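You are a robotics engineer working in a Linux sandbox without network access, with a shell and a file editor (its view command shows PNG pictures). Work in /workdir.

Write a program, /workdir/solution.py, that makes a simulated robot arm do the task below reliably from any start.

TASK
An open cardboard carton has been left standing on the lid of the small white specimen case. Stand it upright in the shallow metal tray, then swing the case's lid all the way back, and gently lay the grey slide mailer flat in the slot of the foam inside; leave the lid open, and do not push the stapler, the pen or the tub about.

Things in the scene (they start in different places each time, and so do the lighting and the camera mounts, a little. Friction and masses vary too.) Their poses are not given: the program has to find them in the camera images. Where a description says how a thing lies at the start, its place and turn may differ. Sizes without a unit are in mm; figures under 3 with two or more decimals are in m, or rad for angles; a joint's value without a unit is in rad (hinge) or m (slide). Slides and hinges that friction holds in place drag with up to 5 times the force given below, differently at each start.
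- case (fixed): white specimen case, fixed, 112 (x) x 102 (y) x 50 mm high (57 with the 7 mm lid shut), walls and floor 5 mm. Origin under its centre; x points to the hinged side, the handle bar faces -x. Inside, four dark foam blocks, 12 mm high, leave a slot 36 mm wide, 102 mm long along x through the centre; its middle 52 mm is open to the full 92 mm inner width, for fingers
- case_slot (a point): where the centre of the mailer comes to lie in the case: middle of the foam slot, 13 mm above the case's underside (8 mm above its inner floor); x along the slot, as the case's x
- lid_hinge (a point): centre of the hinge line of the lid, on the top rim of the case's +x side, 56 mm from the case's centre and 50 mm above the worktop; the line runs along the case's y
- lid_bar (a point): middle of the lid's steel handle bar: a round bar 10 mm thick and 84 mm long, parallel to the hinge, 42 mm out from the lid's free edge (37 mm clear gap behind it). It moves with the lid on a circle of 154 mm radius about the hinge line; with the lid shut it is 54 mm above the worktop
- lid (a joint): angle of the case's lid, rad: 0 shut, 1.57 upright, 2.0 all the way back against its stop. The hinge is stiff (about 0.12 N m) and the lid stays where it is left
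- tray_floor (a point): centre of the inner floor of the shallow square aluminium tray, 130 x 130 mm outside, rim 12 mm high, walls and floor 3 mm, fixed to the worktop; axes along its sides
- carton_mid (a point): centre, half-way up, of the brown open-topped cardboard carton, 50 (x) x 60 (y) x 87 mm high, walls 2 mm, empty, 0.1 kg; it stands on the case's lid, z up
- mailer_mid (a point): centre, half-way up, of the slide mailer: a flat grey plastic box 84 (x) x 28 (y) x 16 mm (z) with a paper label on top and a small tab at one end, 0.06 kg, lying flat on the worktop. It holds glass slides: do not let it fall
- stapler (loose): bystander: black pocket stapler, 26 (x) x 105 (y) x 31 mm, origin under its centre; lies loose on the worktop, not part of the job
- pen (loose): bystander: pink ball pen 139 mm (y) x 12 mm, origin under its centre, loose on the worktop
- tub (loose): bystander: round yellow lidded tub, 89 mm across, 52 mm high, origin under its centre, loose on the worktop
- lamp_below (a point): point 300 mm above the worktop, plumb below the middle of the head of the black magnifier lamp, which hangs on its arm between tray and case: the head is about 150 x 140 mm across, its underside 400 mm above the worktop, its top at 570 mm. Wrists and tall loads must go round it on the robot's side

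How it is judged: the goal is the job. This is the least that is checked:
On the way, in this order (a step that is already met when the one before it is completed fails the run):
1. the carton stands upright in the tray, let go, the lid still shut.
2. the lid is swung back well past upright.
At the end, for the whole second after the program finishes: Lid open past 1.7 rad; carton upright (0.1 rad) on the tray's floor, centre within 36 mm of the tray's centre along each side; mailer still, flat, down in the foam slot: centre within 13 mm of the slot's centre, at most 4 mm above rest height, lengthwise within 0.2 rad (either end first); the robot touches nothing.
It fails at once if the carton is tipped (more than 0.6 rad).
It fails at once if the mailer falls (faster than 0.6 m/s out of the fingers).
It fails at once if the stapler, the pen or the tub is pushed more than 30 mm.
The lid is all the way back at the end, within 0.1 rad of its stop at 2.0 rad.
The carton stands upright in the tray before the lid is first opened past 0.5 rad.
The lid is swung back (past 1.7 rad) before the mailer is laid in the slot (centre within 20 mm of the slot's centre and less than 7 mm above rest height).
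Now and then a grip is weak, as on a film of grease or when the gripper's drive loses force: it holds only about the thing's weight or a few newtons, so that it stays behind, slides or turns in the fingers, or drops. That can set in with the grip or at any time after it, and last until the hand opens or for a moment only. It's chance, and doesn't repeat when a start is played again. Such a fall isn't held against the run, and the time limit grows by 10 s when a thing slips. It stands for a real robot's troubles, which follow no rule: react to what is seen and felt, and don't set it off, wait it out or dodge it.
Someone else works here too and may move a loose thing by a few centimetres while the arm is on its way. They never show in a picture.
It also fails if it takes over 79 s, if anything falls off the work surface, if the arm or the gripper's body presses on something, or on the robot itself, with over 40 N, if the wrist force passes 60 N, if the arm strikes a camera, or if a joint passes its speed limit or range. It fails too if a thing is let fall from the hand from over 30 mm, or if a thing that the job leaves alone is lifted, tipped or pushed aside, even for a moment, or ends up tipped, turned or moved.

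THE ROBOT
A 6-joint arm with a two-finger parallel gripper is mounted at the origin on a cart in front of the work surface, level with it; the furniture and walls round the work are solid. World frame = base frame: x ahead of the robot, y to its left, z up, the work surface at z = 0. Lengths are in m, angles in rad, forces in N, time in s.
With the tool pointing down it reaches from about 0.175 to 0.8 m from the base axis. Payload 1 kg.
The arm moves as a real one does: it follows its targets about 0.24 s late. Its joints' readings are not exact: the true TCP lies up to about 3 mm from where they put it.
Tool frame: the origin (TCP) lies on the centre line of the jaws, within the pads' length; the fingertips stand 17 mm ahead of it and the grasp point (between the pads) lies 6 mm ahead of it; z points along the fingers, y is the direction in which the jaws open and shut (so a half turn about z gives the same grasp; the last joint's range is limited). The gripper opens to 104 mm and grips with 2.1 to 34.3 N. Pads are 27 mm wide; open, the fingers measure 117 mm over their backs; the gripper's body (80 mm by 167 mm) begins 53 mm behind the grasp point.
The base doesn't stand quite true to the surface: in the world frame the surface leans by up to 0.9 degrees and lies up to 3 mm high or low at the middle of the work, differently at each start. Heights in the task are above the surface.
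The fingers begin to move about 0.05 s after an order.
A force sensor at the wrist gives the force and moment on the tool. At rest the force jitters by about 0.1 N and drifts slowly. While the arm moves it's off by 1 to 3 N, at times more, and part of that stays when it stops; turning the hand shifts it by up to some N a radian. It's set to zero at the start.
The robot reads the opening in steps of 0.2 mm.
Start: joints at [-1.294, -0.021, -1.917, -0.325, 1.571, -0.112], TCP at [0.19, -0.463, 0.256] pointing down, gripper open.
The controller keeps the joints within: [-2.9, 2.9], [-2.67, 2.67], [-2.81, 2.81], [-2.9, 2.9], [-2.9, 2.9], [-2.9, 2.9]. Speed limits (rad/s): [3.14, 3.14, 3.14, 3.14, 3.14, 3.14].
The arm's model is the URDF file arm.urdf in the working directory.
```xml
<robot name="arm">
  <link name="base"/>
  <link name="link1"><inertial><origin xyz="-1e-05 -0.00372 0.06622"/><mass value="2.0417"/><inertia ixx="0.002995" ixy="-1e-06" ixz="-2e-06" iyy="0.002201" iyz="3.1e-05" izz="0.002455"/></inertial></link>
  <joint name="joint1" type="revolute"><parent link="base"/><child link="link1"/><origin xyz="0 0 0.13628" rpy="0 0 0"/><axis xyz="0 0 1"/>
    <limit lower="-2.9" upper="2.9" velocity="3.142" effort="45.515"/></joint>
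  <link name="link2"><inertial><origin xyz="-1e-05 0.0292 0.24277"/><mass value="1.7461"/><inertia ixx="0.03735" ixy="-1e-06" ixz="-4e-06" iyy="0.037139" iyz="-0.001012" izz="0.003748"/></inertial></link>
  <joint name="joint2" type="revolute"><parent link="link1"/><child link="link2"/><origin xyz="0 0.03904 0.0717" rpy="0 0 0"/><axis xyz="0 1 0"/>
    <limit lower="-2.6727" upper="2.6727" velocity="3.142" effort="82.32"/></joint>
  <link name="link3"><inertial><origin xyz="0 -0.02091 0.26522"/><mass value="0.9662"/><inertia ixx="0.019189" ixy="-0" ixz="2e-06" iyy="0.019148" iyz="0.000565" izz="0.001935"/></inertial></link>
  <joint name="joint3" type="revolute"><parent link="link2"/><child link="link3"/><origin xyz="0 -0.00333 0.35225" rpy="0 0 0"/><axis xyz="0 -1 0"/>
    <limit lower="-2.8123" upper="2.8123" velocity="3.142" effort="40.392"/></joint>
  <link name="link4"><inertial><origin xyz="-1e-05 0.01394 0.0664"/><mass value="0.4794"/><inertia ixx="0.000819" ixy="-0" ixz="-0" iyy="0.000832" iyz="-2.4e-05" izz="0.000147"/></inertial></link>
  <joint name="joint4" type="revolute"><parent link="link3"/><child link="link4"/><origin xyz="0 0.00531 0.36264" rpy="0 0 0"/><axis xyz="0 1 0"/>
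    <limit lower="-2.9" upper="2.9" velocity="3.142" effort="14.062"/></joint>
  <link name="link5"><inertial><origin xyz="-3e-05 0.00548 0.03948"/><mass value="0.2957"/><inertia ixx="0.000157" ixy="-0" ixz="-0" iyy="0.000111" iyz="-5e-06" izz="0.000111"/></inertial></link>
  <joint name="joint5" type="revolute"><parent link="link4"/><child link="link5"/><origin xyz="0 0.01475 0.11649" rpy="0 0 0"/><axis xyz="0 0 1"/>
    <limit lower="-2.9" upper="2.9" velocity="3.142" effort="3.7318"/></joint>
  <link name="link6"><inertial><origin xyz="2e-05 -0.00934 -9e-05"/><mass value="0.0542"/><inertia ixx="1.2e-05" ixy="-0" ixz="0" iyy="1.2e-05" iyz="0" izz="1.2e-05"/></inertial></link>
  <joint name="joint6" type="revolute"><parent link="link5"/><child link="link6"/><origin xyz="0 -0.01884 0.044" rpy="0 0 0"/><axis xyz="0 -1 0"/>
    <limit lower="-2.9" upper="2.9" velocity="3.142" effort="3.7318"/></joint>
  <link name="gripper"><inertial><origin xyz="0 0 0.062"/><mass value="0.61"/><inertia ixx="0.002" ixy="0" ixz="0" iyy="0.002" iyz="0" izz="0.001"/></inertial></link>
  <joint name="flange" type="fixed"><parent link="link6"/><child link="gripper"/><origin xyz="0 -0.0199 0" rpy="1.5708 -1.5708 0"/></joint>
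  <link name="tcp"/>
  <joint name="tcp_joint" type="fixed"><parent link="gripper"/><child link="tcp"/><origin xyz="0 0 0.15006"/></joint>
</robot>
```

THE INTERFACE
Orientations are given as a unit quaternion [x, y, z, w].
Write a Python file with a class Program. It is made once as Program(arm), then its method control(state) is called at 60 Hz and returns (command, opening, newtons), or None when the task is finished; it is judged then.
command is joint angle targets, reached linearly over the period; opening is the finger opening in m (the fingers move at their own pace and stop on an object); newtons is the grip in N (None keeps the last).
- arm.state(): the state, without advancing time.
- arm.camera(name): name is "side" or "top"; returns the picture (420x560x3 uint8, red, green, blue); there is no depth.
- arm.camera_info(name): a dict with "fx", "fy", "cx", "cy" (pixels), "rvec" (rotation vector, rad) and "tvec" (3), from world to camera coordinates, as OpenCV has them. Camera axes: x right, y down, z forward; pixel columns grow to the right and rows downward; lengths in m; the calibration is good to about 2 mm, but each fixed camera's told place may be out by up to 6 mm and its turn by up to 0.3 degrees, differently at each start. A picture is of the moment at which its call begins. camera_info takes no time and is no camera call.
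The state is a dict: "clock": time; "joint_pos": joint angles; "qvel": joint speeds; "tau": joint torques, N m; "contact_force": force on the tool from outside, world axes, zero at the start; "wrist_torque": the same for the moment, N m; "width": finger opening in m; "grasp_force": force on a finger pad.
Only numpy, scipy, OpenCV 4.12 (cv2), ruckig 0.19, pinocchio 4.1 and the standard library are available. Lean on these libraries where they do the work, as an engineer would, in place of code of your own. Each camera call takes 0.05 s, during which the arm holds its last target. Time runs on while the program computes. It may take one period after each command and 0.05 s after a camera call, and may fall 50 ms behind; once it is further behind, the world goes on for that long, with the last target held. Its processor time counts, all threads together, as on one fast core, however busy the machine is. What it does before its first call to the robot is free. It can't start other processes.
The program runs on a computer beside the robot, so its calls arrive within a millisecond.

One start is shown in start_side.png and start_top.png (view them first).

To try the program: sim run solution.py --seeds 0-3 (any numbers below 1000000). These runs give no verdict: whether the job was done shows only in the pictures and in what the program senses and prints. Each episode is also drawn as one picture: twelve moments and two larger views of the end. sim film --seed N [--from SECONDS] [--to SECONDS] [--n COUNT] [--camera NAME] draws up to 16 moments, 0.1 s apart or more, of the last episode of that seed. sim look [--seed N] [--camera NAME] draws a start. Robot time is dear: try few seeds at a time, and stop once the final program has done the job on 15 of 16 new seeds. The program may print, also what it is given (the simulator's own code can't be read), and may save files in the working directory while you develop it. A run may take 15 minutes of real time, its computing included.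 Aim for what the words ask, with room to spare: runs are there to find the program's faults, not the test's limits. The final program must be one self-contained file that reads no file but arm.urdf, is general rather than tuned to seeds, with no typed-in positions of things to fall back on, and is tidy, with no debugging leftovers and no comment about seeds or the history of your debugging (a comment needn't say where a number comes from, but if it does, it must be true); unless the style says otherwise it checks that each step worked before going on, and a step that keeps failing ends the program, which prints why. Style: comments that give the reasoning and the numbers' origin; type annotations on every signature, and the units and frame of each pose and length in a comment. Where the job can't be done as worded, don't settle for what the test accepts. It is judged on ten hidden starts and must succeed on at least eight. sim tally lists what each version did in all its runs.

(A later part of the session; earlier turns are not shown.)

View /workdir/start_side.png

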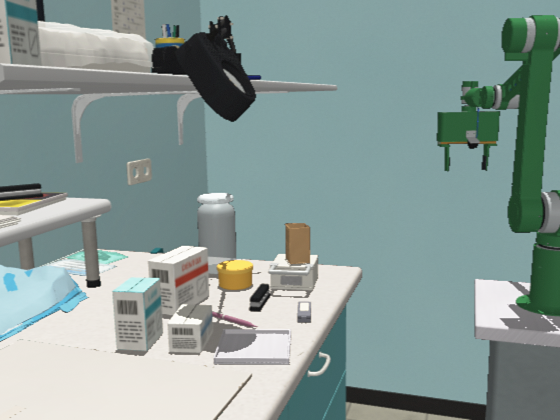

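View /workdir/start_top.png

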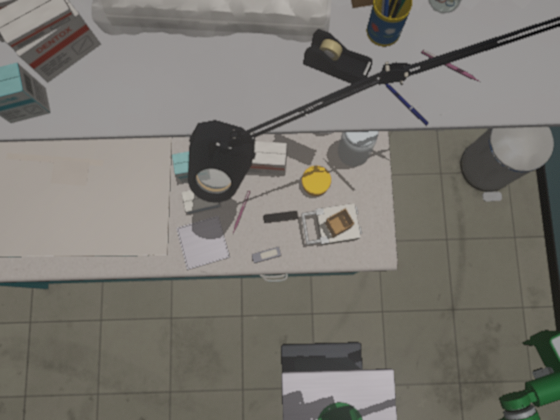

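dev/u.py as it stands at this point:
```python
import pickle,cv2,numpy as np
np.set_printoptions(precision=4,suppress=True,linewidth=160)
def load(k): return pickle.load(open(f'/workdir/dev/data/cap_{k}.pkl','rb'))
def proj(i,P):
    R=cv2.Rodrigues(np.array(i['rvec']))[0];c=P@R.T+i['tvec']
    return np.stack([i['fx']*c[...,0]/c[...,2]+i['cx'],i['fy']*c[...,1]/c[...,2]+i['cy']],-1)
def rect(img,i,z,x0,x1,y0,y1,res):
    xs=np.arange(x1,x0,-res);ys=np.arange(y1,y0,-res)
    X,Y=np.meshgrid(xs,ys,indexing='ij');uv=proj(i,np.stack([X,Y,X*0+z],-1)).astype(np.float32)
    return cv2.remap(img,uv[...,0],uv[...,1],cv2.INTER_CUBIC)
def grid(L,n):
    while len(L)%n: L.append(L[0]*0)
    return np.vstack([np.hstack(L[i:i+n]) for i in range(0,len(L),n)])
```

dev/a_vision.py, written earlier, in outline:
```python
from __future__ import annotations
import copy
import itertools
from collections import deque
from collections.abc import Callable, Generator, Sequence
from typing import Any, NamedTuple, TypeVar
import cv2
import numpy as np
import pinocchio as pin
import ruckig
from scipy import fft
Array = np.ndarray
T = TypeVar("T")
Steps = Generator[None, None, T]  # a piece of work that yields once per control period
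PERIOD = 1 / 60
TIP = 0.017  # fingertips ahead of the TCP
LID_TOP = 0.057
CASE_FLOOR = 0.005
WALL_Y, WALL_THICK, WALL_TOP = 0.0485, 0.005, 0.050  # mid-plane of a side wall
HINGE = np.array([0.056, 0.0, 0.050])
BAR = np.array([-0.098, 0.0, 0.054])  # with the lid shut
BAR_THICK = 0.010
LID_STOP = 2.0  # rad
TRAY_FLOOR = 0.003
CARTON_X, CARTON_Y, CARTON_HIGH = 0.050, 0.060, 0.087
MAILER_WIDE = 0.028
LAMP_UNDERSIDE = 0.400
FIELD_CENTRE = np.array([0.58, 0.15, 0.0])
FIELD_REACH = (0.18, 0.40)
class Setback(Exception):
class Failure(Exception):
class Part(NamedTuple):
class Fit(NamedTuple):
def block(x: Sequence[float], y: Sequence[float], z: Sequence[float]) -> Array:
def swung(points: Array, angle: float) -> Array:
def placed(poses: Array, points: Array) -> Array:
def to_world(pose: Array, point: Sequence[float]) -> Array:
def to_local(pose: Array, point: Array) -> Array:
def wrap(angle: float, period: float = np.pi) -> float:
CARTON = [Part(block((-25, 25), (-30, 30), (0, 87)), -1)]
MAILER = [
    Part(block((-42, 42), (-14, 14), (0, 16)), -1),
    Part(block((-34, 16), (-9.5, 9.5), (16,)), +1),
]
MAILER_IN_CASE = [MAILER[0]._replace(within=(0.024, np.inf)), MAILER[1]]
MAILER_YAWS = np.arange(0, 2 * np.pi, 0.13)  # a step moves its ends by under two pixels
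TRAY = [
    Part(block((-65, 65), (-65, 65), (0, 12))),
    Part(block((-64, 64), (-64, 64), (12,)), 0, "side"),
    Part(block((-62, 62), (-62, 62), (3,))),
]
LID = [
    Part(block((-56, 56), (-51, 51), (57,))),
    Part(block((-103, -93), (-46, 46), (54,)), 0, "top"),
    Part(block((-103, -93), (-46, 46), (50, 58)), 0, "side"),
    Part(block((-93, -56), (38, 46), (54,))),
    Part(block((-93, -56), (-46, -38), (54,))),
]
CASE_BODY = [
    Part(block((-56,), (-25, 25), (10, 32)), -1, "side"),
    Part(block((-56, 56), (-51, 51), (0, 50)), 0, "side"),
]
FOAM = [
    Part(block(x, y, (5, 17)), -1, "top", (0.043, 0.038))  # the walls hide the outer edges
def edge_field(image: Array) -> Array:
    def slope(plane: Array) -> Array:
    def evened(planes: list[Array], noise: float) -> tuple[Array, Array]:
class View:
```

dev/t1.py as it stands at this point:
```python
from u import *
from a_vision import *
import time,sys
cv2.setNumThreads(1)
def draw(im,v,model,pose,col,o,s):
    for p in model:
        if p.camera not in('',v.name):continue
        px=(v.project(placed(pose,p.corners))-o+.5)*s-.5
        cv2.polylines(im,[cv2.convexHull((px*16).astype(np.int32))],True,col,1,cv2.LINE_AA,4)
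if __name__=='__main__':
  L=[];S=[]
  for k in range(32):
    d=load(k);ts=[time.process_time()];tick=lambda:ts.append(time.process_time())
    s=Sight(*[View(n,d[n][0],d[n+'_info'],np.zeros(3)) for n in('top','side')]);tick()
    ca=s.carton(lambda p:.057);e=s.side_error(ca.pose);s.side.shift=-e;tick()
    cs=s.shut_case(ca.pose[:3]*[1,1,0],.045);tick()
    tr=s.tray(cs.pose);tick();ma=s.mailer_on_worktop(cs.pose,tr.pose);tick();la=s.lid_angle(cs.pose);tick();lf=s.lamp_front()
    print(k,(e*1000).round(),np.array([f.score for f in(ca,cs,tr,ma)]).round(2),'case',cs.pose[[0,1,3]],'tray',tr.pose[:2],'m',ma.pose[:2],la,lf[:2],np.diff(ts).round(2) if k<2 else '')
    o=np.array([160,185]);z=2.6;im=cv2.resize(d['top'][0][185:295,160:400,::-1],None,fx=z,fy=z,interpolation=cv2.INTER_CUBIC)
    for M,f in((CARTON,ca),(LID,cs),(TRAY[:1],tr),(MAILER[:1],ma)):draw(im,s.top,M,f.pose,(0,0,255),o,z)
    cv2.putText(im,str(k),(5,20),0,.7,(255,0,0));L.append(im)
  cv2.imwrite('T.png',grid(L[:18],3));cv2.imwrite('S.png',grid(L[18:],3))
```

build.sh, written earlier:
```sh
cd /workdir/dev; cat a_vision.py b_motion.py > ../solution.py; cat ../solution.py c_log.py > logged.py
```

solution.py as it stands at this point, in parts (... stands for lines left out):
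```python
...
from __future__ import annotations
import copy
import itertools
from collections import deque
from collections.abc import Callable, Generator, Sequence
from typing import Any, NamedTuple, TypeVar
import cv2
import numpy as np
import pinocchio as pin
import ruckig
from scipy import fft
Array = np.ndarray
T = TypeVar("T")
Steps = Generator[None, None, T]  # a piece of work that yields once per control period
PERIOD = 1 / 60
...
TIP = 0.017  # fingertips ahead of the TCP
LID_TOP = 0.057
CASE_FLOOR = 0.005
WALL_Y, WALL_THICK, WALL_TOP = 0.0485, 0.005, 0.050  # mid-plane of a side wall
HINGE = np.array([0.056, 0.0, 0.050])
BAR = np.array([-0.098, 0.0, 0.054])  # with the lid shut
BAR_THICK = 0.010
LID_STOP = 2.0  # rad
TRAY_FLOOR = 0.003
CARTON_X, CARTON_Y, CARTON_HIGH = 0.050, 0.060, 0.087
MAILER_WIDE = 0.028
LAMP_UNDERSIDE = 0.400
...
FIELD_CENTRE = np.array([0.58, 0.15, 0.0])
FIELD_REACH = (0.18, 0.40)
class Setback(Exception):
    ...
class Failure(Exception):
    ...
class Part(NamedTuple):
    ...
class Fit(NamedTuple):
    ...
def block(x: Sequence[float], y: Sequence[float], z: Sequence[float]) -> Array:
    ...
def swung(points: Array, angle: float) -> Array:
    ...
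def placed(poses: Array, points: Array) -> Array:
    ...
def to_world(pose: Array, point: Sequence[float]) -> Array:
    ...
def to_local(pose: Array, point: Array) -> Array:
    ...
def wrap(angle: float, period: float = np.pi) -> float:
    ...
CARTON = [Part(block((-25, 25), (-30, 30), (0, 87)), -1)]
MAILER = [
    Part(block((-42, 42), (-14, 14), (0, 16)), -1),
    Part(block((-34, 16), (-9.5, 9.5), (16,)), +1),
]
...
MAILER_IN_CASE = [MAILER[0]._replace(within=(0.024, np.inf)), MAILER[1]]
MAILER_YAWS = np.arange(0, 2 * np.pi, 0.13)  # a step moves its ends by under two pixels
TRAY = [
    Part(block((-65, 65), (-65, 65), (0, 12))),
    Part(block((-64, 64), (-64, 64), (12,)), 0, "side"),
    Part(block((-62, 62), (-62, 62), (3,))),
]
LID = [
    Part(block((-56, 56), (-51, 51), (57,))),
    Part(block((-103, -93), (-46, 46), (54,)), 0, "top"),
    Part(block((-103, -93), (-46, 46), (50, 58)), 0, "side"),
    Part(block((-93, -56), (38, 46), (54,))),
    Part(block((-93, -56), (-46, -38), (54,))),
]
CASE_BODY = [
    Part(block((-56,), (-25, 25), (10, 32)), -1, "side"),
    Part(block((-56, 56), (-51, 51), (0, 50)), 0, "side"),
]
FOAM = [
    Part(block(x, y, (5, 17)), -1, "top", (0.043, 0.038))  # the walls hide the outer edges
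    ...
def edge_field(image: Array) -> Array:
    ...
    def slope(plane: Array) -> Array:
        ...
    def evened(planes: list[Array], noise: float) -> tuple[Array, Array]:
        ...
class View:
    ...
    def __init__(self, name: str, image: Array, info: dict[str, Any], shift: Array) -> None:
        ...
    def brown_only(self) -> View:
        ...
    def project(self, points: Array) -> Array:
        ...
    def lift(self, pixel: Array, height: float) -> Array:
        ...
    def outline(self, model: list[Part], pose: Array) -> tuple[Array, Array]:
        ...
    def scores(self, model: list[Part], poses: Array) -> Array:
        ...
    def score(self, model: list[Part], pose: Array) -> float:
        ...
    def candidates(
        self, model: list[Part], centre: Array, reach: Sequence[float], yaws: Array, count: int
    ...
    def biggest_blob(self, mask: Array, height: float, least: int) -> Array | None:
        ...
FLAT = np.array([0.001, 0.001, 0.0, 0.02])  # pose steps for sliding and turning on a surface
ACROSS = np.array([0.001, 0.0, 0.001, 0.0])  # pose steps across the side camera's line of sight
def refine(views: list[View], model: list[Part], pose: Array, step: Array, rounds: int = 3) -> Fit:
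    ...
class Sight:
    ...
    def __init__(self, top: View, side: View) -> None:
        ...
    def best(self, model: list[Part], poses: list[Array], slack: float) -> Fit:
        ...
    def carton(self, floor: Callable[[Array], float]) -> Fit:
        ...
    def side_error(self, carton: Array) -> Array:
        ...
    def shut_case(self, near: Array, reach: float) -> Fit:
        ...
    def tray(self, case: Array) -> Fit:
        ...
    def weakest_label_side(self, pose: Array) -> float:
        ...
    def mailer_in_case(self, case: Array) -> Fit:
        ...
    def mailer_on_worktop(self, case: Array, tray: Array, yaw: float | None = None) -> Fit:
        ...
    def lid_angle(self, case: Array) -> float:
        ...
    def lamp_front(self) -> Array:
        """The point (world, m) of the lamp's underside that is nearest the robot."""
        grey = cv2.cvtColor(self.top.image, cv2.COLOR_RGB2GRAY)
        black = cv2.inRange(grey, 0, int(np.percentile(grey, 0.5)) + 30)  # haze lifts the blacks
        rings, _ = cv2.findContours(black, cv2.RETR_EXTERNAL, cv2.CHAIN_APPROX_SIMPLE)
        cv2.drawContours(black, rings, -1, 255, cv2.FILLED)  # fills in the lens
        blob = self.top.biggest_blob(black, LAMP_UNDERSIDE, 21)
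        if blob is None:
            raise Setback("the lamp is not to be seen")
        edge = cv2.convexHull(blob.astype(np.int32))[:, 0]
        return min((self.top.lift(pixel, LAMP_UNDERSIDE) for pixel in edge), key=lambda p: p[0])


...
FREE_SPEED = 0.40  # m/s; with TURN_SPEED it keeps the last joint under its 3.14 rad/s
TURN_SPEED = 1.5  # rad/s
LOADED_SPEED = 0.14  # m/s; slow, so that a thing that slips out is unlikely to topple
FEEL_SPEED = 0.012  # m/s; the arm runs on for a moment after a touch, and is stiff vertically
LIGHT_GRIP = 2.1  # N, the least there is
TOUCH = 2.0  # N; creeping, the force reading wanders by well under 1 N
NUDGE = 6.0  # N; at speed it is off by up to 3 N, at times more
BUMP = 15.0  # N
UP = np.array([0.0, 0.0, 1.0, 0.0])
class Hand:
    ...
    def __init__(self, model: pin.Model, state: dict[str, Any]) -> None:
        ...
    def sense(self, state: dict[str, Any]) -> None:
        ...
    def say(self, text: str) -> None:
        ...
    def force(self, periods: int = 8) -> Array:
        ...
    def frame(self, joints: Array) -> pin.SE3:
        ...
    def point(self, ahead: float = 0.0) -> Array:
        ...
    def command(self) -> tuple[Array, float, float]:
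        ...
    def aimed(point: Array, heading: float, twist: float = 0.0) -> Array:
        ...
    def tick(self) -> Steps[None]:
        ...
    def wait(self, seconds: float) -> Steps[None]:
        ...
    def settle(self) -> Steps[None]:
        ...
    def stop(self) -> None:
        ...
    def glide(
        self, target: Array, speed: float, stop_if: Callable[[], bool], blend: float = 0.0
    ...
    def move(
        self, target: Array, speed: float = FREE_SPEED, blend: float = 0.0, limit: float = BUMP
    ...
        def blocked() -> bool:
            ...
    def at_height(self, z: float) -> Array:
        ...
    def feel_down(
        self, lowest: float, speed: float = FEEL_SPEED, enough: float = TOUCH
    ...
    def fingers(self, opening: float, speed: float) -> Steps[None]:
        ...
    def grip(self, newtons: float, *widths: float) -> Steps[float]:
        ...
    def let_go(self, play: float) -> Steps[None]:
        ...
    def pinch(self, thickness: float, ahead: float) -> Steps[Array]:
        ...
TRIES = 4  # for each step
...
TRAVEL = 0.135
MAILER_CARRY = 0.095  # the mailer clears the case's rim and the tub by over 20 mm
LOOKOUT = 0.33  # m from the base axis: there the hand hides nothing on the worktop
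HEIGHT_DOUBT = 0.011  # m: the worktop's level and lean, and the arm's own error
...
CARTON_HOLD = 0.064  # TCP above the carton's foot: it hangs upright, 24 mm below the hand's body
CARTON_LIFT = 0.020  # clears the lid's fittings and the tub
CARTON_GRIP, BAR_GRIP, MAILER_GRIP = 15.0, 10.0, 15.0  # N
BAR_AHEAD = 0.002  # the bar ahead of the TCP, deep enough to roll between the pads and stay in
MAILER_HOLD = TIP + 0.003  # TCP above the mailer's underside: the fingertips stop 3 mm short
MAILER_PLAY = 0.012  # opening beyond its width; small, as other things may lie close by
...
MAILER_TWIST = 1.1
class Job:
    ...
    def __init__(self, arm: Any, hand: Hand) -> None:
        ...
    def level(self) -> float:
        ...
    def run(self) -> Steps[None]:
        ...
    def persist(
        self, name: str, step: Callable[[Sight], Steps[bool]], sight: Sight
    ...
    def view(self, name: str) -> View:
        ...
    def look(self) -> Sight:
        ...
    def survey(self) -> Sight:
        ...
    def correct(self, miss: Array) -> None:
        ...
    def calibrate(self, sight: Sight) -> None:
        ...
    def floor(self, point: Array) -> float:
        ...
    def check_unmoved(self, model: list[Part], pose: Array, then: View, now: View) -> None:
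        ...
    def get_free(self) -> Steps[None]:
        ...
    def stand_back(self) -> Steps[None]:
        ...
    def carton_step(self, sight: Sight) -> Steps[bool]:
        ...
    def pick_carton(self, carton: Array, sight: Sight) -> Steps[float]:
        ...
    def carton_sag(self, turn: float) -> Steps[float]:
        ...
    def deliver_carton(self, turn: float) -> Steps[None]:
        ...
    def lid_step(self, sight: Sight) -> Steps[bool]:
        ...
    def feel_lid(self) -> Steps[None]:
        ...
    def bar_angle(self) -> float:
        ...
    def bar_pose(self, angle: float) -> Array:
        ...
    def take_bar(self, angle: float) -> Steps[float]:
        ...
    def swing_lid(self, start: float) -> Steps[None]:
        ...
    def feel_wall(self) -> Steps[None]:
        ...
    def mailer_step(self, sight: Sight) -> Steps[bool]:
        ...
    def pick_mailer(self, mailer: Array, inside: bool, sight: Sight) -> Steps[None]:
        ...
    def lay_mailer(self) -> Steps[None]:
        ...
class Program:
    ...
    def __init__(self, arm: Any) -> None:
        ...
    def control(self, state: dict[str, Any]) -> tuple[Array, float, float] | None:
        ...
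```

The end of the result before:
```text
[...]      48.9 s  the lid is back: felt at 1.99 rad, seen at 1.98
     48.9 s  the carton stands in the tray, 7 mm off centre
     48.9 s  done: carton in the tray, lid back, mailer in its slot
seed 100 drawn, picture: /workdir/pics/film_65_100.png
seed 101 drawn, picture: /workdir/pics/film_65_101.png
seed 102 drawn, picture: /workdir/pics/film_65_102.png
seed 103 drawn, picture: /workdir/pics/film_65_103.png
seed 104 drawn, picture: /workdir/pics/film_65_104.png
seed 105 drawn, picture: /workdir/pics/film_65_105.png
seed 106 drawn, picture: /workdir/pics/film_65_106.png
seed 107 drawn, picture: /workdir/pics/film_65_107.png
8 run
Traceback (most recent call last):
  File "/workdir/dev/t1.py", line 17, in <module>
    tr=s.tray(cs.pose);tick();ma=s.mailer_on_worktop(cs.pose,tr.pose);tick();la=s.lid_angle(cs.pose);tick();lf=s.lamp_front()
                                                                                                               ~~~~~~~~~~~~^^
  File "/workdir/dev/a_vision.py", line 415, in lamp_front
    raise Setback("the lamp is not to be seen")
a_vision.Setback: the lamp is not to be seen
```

```bash
cd /workdir/dev; cat > t5.py <<'E'
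from u import *;from a_vision import *;import glob
I=[(load(k)['top'][0],load(k)['top_info']) for k in range(32)]
for k,(im,info) in enumerate(I):
    v=View('top',im,info,np.zeros(3));g=cv2.cvtColor(im,cv2.COLOR_RGB2GRAY);u,w=v.project(np.array([.67,.27,.5])).astype(int);ok=[]
    for th in range(30,130,5):
        b=cv2.inRange(g,0,th);r,_=cv2.findContours(b,cv2.RETR_EXTERNAL,cv2.CHAIN_APPROX_SIMPLE);cv2.drawContours(b,r,-1,255,cv2.FILLED);bl=v.biggest_blob(b,.4,21)
        if bl is not None:
            p=min((v.lift(x,.4) for x in cv2.convexHull(bl.astype(np.int32))[:,0]),key=lambda p:p[0])
            if .54<p[0]<.59 and .25<p[1]<.32: ok.append(th)
    print(k,np.percentile(g,[.5,2]),np.median(g[w-6:w+6,u-6:u+6]),ok[:1],ok[-1:],len(ok))
E
python3 t5.py
```

```text
0 [18. 27.] 30.0 [30] [125] 20
1 [14. 24.] 30.0 [30] [110] 17
2 [16. 25.] 25.0 [30] [125] 20
3 [17. 27.] 30.0 [30] [90] 13
4 [13. 27.] 32.0 [30] [125] 20
5 [11. 25.] 30.5 [30] [125] 20
6 [24. 39.] 47.5 [55] [125] 15
7 [ 9. 20.] 26.0 [30] [105] 16
8 [14. 27.] 31.0 [30] [125] 20
9 [13. 25.] 27.0 [30] [125] 20
10 [14. 21.] 29.0 [30] [125] 20
11 [18. 40.] 53.5 [60] [125] 14
12 [16. 28.] 29.0 [30] [125] 20
13 [12. 25.] 30.0 [30] [115] 18
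14 [30. 46.] 58.0 [65] [125] 13
15 [39. 47.] 51.0 [55] [115] 13
16 [27. 38.] 46.0 [50] [125] 16
17 [16. 25.] 27.0 [30] [85] 12
18 [12. 26.] 32.0 [30] [125] 20
19 [12. 28.] 48.0 [55] [105] 11
20 [16. 26.] 25.0 [30] [125] 20
21 [18. 43.] 56.0 [55] [115] 13
22 [15. 23.] 24.5 [30] [110] 17
23 [14. 27.] 32.0 [30] [125] 20
24 [43. 50.] 50.0 [55] [125] 15
25 [10. 23.] 32.0 [50] [125] 16
26 [30. 39.] 39.0 [45] [125] 17
27 [10. 22.] 27.0 [30] [115] 18
28 [14. 24.] 27.0 [30] [105] 16
29 [13. 24.] 31.0 [30] [125] 20
30 [13. 28.] 44.0 [45] [110] 14
31 [11. 23.] 31.0 [30] [125] 20
```

```bash
cd /workdir/dev; sed -i 's/int(np.percentile(grey, 0.5)) + 30)/int(np.percentile(grey, 2)) + 40)/' a_vision.py; sh build.sh; python3 t1.py | sed 's/.*m \[[^]]*\]//' | cut -c1-22| tr '\n' ' ' && cd .. && sim run solution.py --seeds 200-207 | grep -v drawn
```

```text
 0.0 [0.5661 0.2924] [  0.0 [0.5566 0.2804] [  0.04 [0.5711 0.277 ]   0.0 [0.5626 0.2799]   0.0 [0.5619 0.2816]   0.0 [0.5532 0.2672]   0.0 [0.5682 0.2935]   0.0 [0.551  0.2681]   0.0 [0.56   0.2731]   0.0 [0.5695 0.2895]   0.0 [0.5551 0.281 ]   0.0 [0.5652 0.2733]   0.0 [0.5539 0.2971]   0.0 [0.5548 0.3014]   0.0 [0.5531 0.2769]   0.0 [0.5583 0.2719]   0.0 [0.5551 0.2795]   0.0 [0.555 0.286]   0.0 [0.5589 0.2824]   0.0 [0.5563 0.2756]   0.0 [0.5604 0.2739]   0.0 [0.5651 0.2986]   0.02 [0.5572 0.2966]   0.0 [0.5641 0.2961]   0.0 [0.5701 0.2923]   0.02 [0.5558 0.2847]   0.0 [0.5597 0.2864]   0.0 [0.5599 0.2858]   0.0 [0.5621 0.2986]   0.0 [0.5479 0.2833]   0.0 [0.556  0.2834]   0.04 [0.5631 0.2857]  seed 200: ran (49.65 s, 1.4 s of it while the program computed)
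  peaks (forces smoothed over 0.04 s; joint_speed as a share of its limit): {'wrist_N': 19.81, 'joint_speed': 0.53}
  printed:
     14.6 s  the carton stands in the tray, 6 mm off centre
     32.8 s  the lid is back: felt at 2.00 rad, seen at 2.02
     48.0 s  the mailer lies in the slot, 1.3 mm along, -1.3 mm across, turned -0.00 rad
     48.0 s  the lid is back: felt at 2.00 rad, seen at 2.00
     48.0 s  the carton stands in the tray, 6 mm off centre
     48.0 s  done: carton in the tray, lid back, mailer in its slot
seed 201: ran (49.53 s, 1.45 s of it while the program computed)
  peaks (forces smoothed over 0.04 s; joint_speed as a share of its limit): {'wrist_N': 12.37, 'joint_speed': 0.54}
  printed:
     14.4 s  the carton stands in the tray, 3 mm off centre
     33.1 s  the lid is back: felt at 2.01 rad, seen at 2.02
     47.8 s  the mailer lies in the slot, -0.5 mm along, -1.1 mm across, turned -0.00 rad
     47.8 s  the lid is back: felt at 2.01 rad, seen at 2.02
     47.8 s  the carton stands in the tray, 3 mm off centre
     47.8 s  done: carton in the tray, lid back, mailer in its slot
seed 202: ran (49.8 s, 1.3 s of it while the program computed)
  peaks (forces smoothed over 0.04 s; joint_speed as a share of its limit): {'wrist_N': 15.93, 'joint_speed': 0.53}
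  printed:
     14.6 s  the carton stands in the tray, 3 mm off centre
     33.1 s  the lid is back: felt at 2.00 rad, seen at 2.00
     48.1 s  the mailer lies in the slot, 0.7 mm along, -0.2 mm across, turned -0.05 rad
     48.1 s  the lid is back: felt at 2.00 rad, seen at 2.02
     48.1 s  the carton stands in the tray, 3 mm off centre
     48.1 s  done: carton in the tray, lid back, mailer in its slot
seed 203: ran (49.64 s, 1.56 s of it while the program computed)
  peaks (forces smoothed over 0.04 s; joint_speed as a share of its limit): {'wrist_N': 16.02, 'joint_speed': 0.52}; upsets: ['mailer was moved 23 mm at 4.2 s']
  printed:
     14.7 s  the carton stands in the tray, 7 mm off centre
     33.2 s  the lid is back: felt at 1.99 rad, seen at 2.02
     39.9 s  the grip is fading; squeezing harder
     47.9 s  the mailer lies in the slot, -0.6 mm along, -0.1 mm across, turned -0.00 rad
     47.9 s  the lid is back: felt at 1.99 rad, seen at 2.00
     47.9 s  the carton stands in the tray, 7 mm off centre
     47.9 s  done: carton in the tray, lid back, mailer in its slot
seed 204: ran (49.32 s, 1.27 s of it while the program computed)
  peaks (forces smoothed over 0.04 s; joint_speed as a share of its limit): {'wrist_N': 17.07, 'joint_speed': 0.53}
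  printed:
     14.3 s  the carton stands in the tray, 6 mm off centre
     32.8 s  the lid is back: felt at 2.00 rad, seen at 2.02
     47.6 s  the mailer lies in the slot, -1.5 mm along, -0.6 mm across, turned -0.00 rad
     47.6 s  the lid is back: felt at 2.00 rad, seen at 2.00
     47.6 s  the carton stands in the tray, 6 mm off centre
     47.6 s  done: carton in the tray, lid back, mailer in its slot
seed 205: ran (49.78 s, 1.43 s of it while the program computed)
  peaks (forces smoothed over 0.04 s; joint_speed as a share of its limit): {'wrist_N': 14.27, 'joint_speed': 0.53}; upsets: ['mailer was moved 21 mm at 6.4 s']
  printed:
     14.6 s  the carton stands in the tray, 2 mm off centre
     33.0 s  the lid is back: felt at 2.00 rad, seen at 2.02
     48.0 s  the mailer lies in the slot, 0.2 mm along, -1.3 mm across, turned -0.00 rad
     48.0 s  the lid is back: felt at 2.00 rad, seen at 2.02
     48.0 s  the carton stands in the tray, 2 mm off centre
     48.0 s  done: carton in the tray, lid back, mailer in its slot
seed 206: ran (50.88 s, 1.46 s of it while the program computed)
  peaks (forces smoothed over 0.04 s; joint_speed as a share of its limit): {'wrist_N': 13.2, 'joint_speed': 0.53}; upsets: ['mailer was moved 22 mm at 3.6 s']
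  printed:
     15.2 s  the carton stands in the tray, 6 mm off centre
     34.0 s  the lid is back: felt at 2.00 rad, seen at 2.00
     49.1 s  the mailer lies in the slot, 0.2 mm along, -0.7 mm across, turned 0.00 rad
     49.1 s  the lid is back: felt at 2.00 rad, seen at 2.02
     49.1 s  the carton stands in the tray, 6 mm off centre
     49.1 s  done: carton in the tray, lid back, mailer in its slot
seed 207: ran (50.13 s, 1.73 s of it while the program computed)
  peaks (forces smoothed over 0.04 s; joint_speed as a share of its limit): {'wrist_N': 9.95, 'joint_speed': 0.52}; upsets: ['mailer was moved 16 mm at 2.4 s']
  printed:
     14.8 s  the carton stands in the tray, 3 mm off centre
     33.4 s  the lid is back: felt at 1.99 rad, seen at 1.98
     48.3 s  the mailer lies in the slot, 1.9 mm along, -0.5 mm across, turned -0.01 rad
     48.3 s  the lid is back: felt at 1.99 rad, seen at 2.00
     48.3 s  the carton stands in the tray, 3 mm off centre
     48.3 s  done: carton in the tray, lid back, mailer in its slot
8 run
```

```bash
cd /workdir; sim run solution.py --seeds 208-215 | grep -v drawn; sim tally | tail -25; python3 - <<'E'
import cv2,glob,numpy as np
L=[]
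for s in range(200,216):
    im=cv2.imread(sorted(glob.glob(f'pics/film_*_{s}.png'))[-1]);h=im.shape[0]-450
    t=cv2.resize(im[h+170:h+330,160:480],None,fx=1.5,fy=1.5,interpolation=cv2.INTER_CUBIC);c=im[h+160:h+400,720:1020]
    c=np.hstack([t,c]);cv2.putText(c,str(s),(5,20),0,.7,(0,0,255),2);L.append(c)
for n,i in(('T',0),('S',8)):cv2.imwrite(f'dev/{n}.png',np.vstack([np.hstack(L[j:j+2]) for j in range(i,i+8,2)]))
E
```

View /workdir/dev/T.png

View /workdir/dev/S.png

```text
seed 208: ran (50.25 s, 1.82 s of it while the program computed)
  peaks (forces smoothed over 0.04 s; joint_speed as a share of its limit): {'wrist_N': 11.28, 'joint_speed': 0.52}
  printed:
     15.0 s  the carton stands in the tray, 5 mm off centre
     33.8 s  the lid is back: felt at 2.00 rad, seen at 2.02
     48.6 s  the mailer lies in the slot, 0.2 mm along, -0.1 mm across, turned 0.01 rad
     48.6 s  the lid is back: felt at 2.00 rad, seen at 2.02
     48.6 s  the carton stands in the tray, 4 mm off centre
     48.6 s  done: carton in the tray, lid back, mailer in its slot
seed 209: ran (50.32 s, 1.88 s of it while the program computed)
  peaks (forces smoothed over 0.04 s; joint_speed as a share of its limit): {'wrist_N': 18.68, 'joint_speed': 0.52}
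  printed:
     15.4 s  the carton stands in the tray, 8 mm off centre
     33.8 s  the lid is back: felt at 2.00 rad, seen at 2.00
     48.6 s  the mailer lies in the slot, 1.0 mm along, -0.4 mm across, turned -0.02 rad
     48.6 s  the lid is back: felt at 2.00 rad, seen at 2.00
     48.6 s  the carton stands in the tray, 8 mm off centre
     48.6 s  done: carton in the tray, lid back, mailer in its slot
seed 210: ran (60.18 s, 1.68 s of it while the program computed)
  peaks (forces smoothed over 0.04 s; joint_speed as a share of its limit): {'wrist_N': 14.87, 'joint_speed': 0.52}; upsets: ['mailer was moved 23 mm at 16.4 s']
  printed:
      5.4 s  the grip is fading; squeezing harder
      6.5 s  carton: it did not come up with the hand
     24.7 s  the carton stands in the tray, 13 mm off centre
     43.6 s  the lid is back: felt at 1.99 rad, seen at 2.00
     58.5 s  the mailer lies in the slot, 0.7 mm along, -0.3 mm across, turned 0.01 rad
     58.5 s  the lid is back: felt at 1.99 rad, seen at 1.98
     58.5 s  the carton stands in the tray, 13 mm off centre
     58.5 s  done: carton in the tray, lid back, mailer in its slot
seed 211: ran (57.49 s, 1.79 s of it while the program computed)
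  peaks (forces smoothed over 0.04 s; joint_speed as a share of its limit): {'wrist_N': 21.43, 'joint_speed': 0.51}; upsets: ['mailer was moved 22 mm at 6.4 s']
  printed:
     14.3 s  the carton stands in the tray, 6 mm off centre
     33.0 s  the lid is back: felt at 2.01 rad, seen at 2.00
     38.9 s  the grip is fading; squeezing harder
     39.3 s  mailer: it slipped out of the fingers
     55.8 s  the mailer lies in the slot, 0.9 mm along, -0.1 mm across, turned 0.01 rad
     55.8 s  the lid is back: felt at 2.01 rad, seen at 2.02
     55.8 s  the carton stands in the tray, 6 mm off centre
     55.8 s  done: carton in the tray, lid back, mailer in its slot
seed 212: ran (50.23 s, 1.52 s of it while the program computed)
  peaks (forces smoothed over 0.04 s; joint_speed as a share of its limit): {'wrist_N': 17.04, 'joint_speed': 0.54}
  printed:
     15.2 s  the carton stands in the tray, 2 mm off centre
     33.1 s  the lid is back: felt at 1.99 rad, seen at 2.00
     48.5 s  the mailer lies in the slot, 1.4 mm along, -1.1 mm across, turned -0.01 rad
     48.5 s  the lid is back: felt at 1.99 rad, seen at 2.02
     48.5 s  the carton stands in the tray, 2 mm off centre
     48.5 s  done: carton in the tray, lid back, mailer in its slot
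seed 213: ran (59.84 s, 1.72 s of it while the program computed)
  peaks (forces smoothed over 0.04 s; joint_speed as a share of its limit): {'wrist_N': 14.14, 'joint_speed': 0.53}
  printed:
      5.6 s  the grip is fading; squeezing harder
      6.4 s  carton: it did not come up with the hand
     25.3 s  the carton stands in the tray, 3 mm off centre
     43.5 s  the lid is back: felt at 2.00 rad, seen at 2.02
     58.1 s  the mailer lies in the slot, 2.3 mm along, -0.5 mm across, turned -0.00 rad
     58.1 s  the lid is back: felt at 2.00 rad, seen at 2.02
     58.1 s  the carton stands in the tray, 3 mm off centre
     58.1 s  done: carton in the tray, lid back, mailer in its slot
seed 214: ran (57.31 s, 1.48 s of it while the program computed)
  peaks (forces smoothed over 0.04 s; joint_speed as a share of its limit): {'wrist_N': 16.93, 'joint_speed': 0.53}; upsets: ['mailer was moved 24 mm at 3.4 s']
  printed:
     14.0 s  the carton stands in the tray, 5 mm off centre
     32.8 s  the lid is back: felt at 2.01 rad, seen at 2.00
     38.5 s  the grip is fading; squeezing harder
     38.9 s  mailer: it slipped out of the fingers
     55.5 s  the mailer lies in the slot, 0.8 mm along, -0.4 mm across, turned 0.00 rad
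     55.5 s  the lid is back: felt at 2.01 rad, seen at 2.02
     55.5 s  the carton stands in the tray, 6 mm off centre
     55.5 s  done: carton in the tray, lid back, mailer in its slot
seed 215: ran (53.43 s, 2.0 s of it while the program computed)
  peaks (forces smoothed over 0.04 s; joint_speed as a share of its limit): {'wrist_N': 12.99, 'joint_speed': 0.52}; upsets: ['mailer was moved 25 mm at 2.1 s']
  printed:
      6.0 s  carton: it did not come up with the hand
     14.4 s  carton: it did not come up with the hand
     31.3 s  the carton stands in the tray, 2 mm off centre
     49.6 s  the lid is back: felt at 1.99 rad, seen at 2.00
     49.6 s  mailer: it is not to be seen lying flat
     50.3 s  mailer: it is not to be seen lying flat
     50.8 s  mailer: it is not to be seen lying flat
     51.3 s  mailer: it is not to be seen lying flat
     51.6 s  mailer: it is not to be seen lying flat
     52.0 s  giving up: the mailer step keeps failing
8 run
version 1, dev/capture.py: 32 runs, on seeds 0-31; peak wrist force 0 N, highest fall 0 mm, largest shift of a thing to be left alone 0 mm
version 2, dev/exp1.py: 1 runs, on seeds 0; peak wrist force 21 N, highest fall 0 mm, largest shift of a thing to be left alone 0 mm
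version 3, dev/logged.py: 1 runs, on seeds 0; peak wrist force 14 N, highest fall 2 mm, largest shift of a thing to be left alone 0 mm
version 4, dev/logged.py: 4 runs, on seeds 1-4; peak wrist force 20 N, highest fall 0 mm, largest shift of a thing to be left alone 0 mm
version 5, dev/logged.py: 6 runs, on seeds 5-10; peak wrist force 17 N, highest fall 0 mm, largest shift of a thing to be left alone 0 mm
version 6, dev/inj1.py: 2 runs, on seeds 11-12; peak wrist force 18 N, highest fall 11 mm, largest shift of a thing to be left alone 0 mm
version 7, dev/inj2.py: 2 runs, on seeds 13-14; peak wrist force 16 N, highest fall 60 mm, largest shift of a thing to be left alone 0 mm
version 8, dev/logged.py: 9 runs, on seeds 13,15-22; peak wrist force 24 N, highest fall 0 mm, largest shift of a thing to be left alone 1 mm
version 9, solution.py: 8 runs, on seeds 100-107; peak wrist force 21 N, highest fall 0 mm, largest shift of a thing to be left alone 0 mm
version 10, solution.py as it stands: 16 runs, on seeds 200-215; peak wrist force 21 N, highest fall 0 mm, largest shift of a thing to be left alone 0 mm
```

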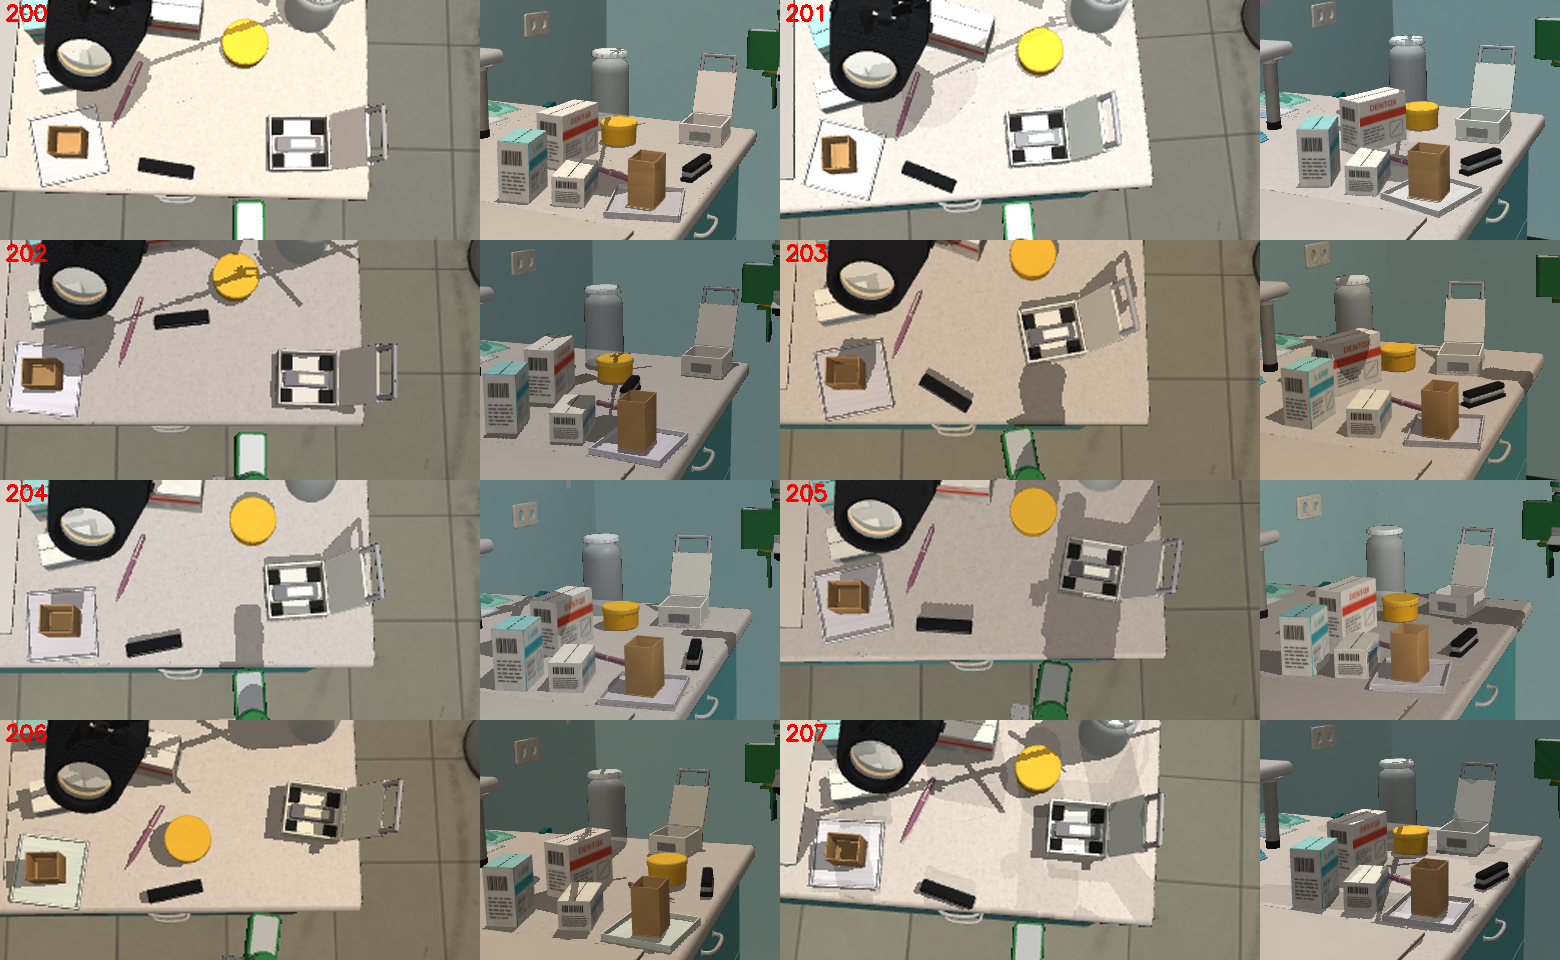

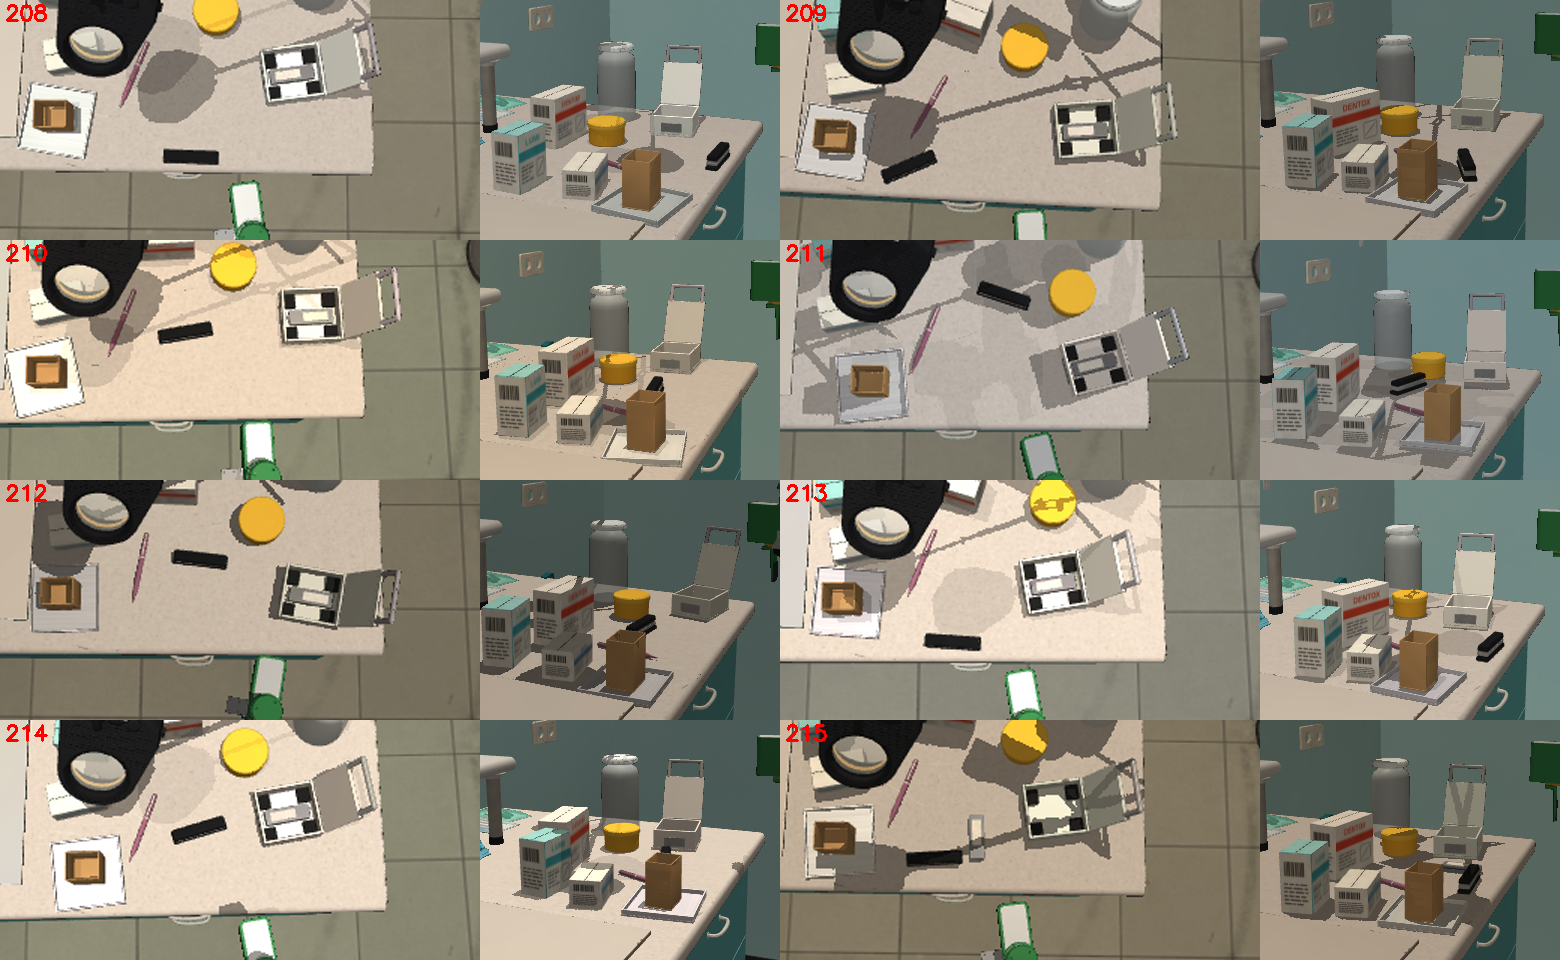

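```bash
cd /workdir; sim film --seed 215 --from 5.2 --to 17.2 --n 16 --camera side; python3 -c "
import ast;t=ast.parse(open('solution.py').read())
print([f.name for f in ast.walk(t) if isinstance(f,ast.FunctionDef) and (f.returns is None or any(a.annotation is None and a.arg!='self' for a in f.args.args))])"; grep -n -i -E "seed|dbg|debug" solution.py; wc -l solution.py; ls -t pics | head -1; cp pics/$(ls -t pics | head -1) dev/S.png
```

View /workdir/dev/S.png

```text
picture: /workdir/pics/part_1_215.png
[]
1074 solution.py
part_1_215.png
```

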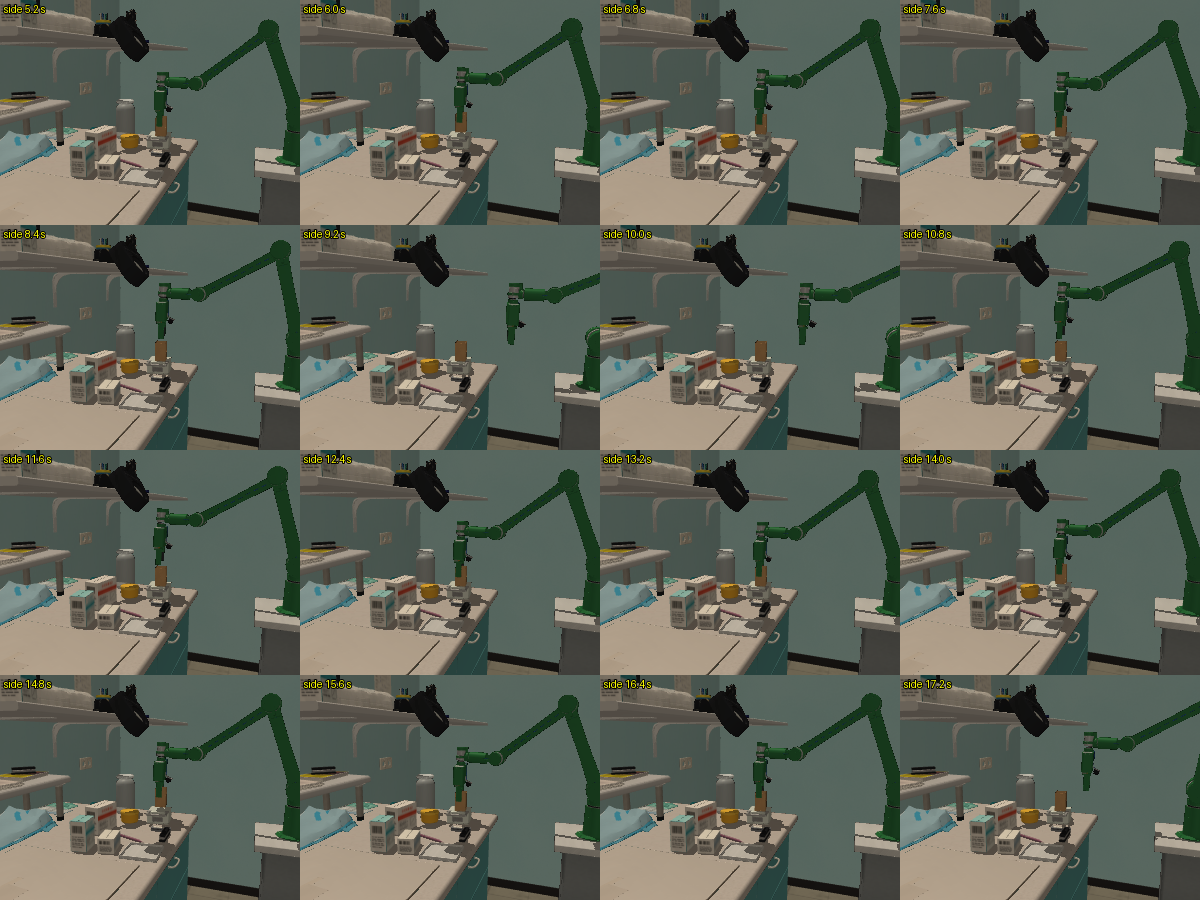

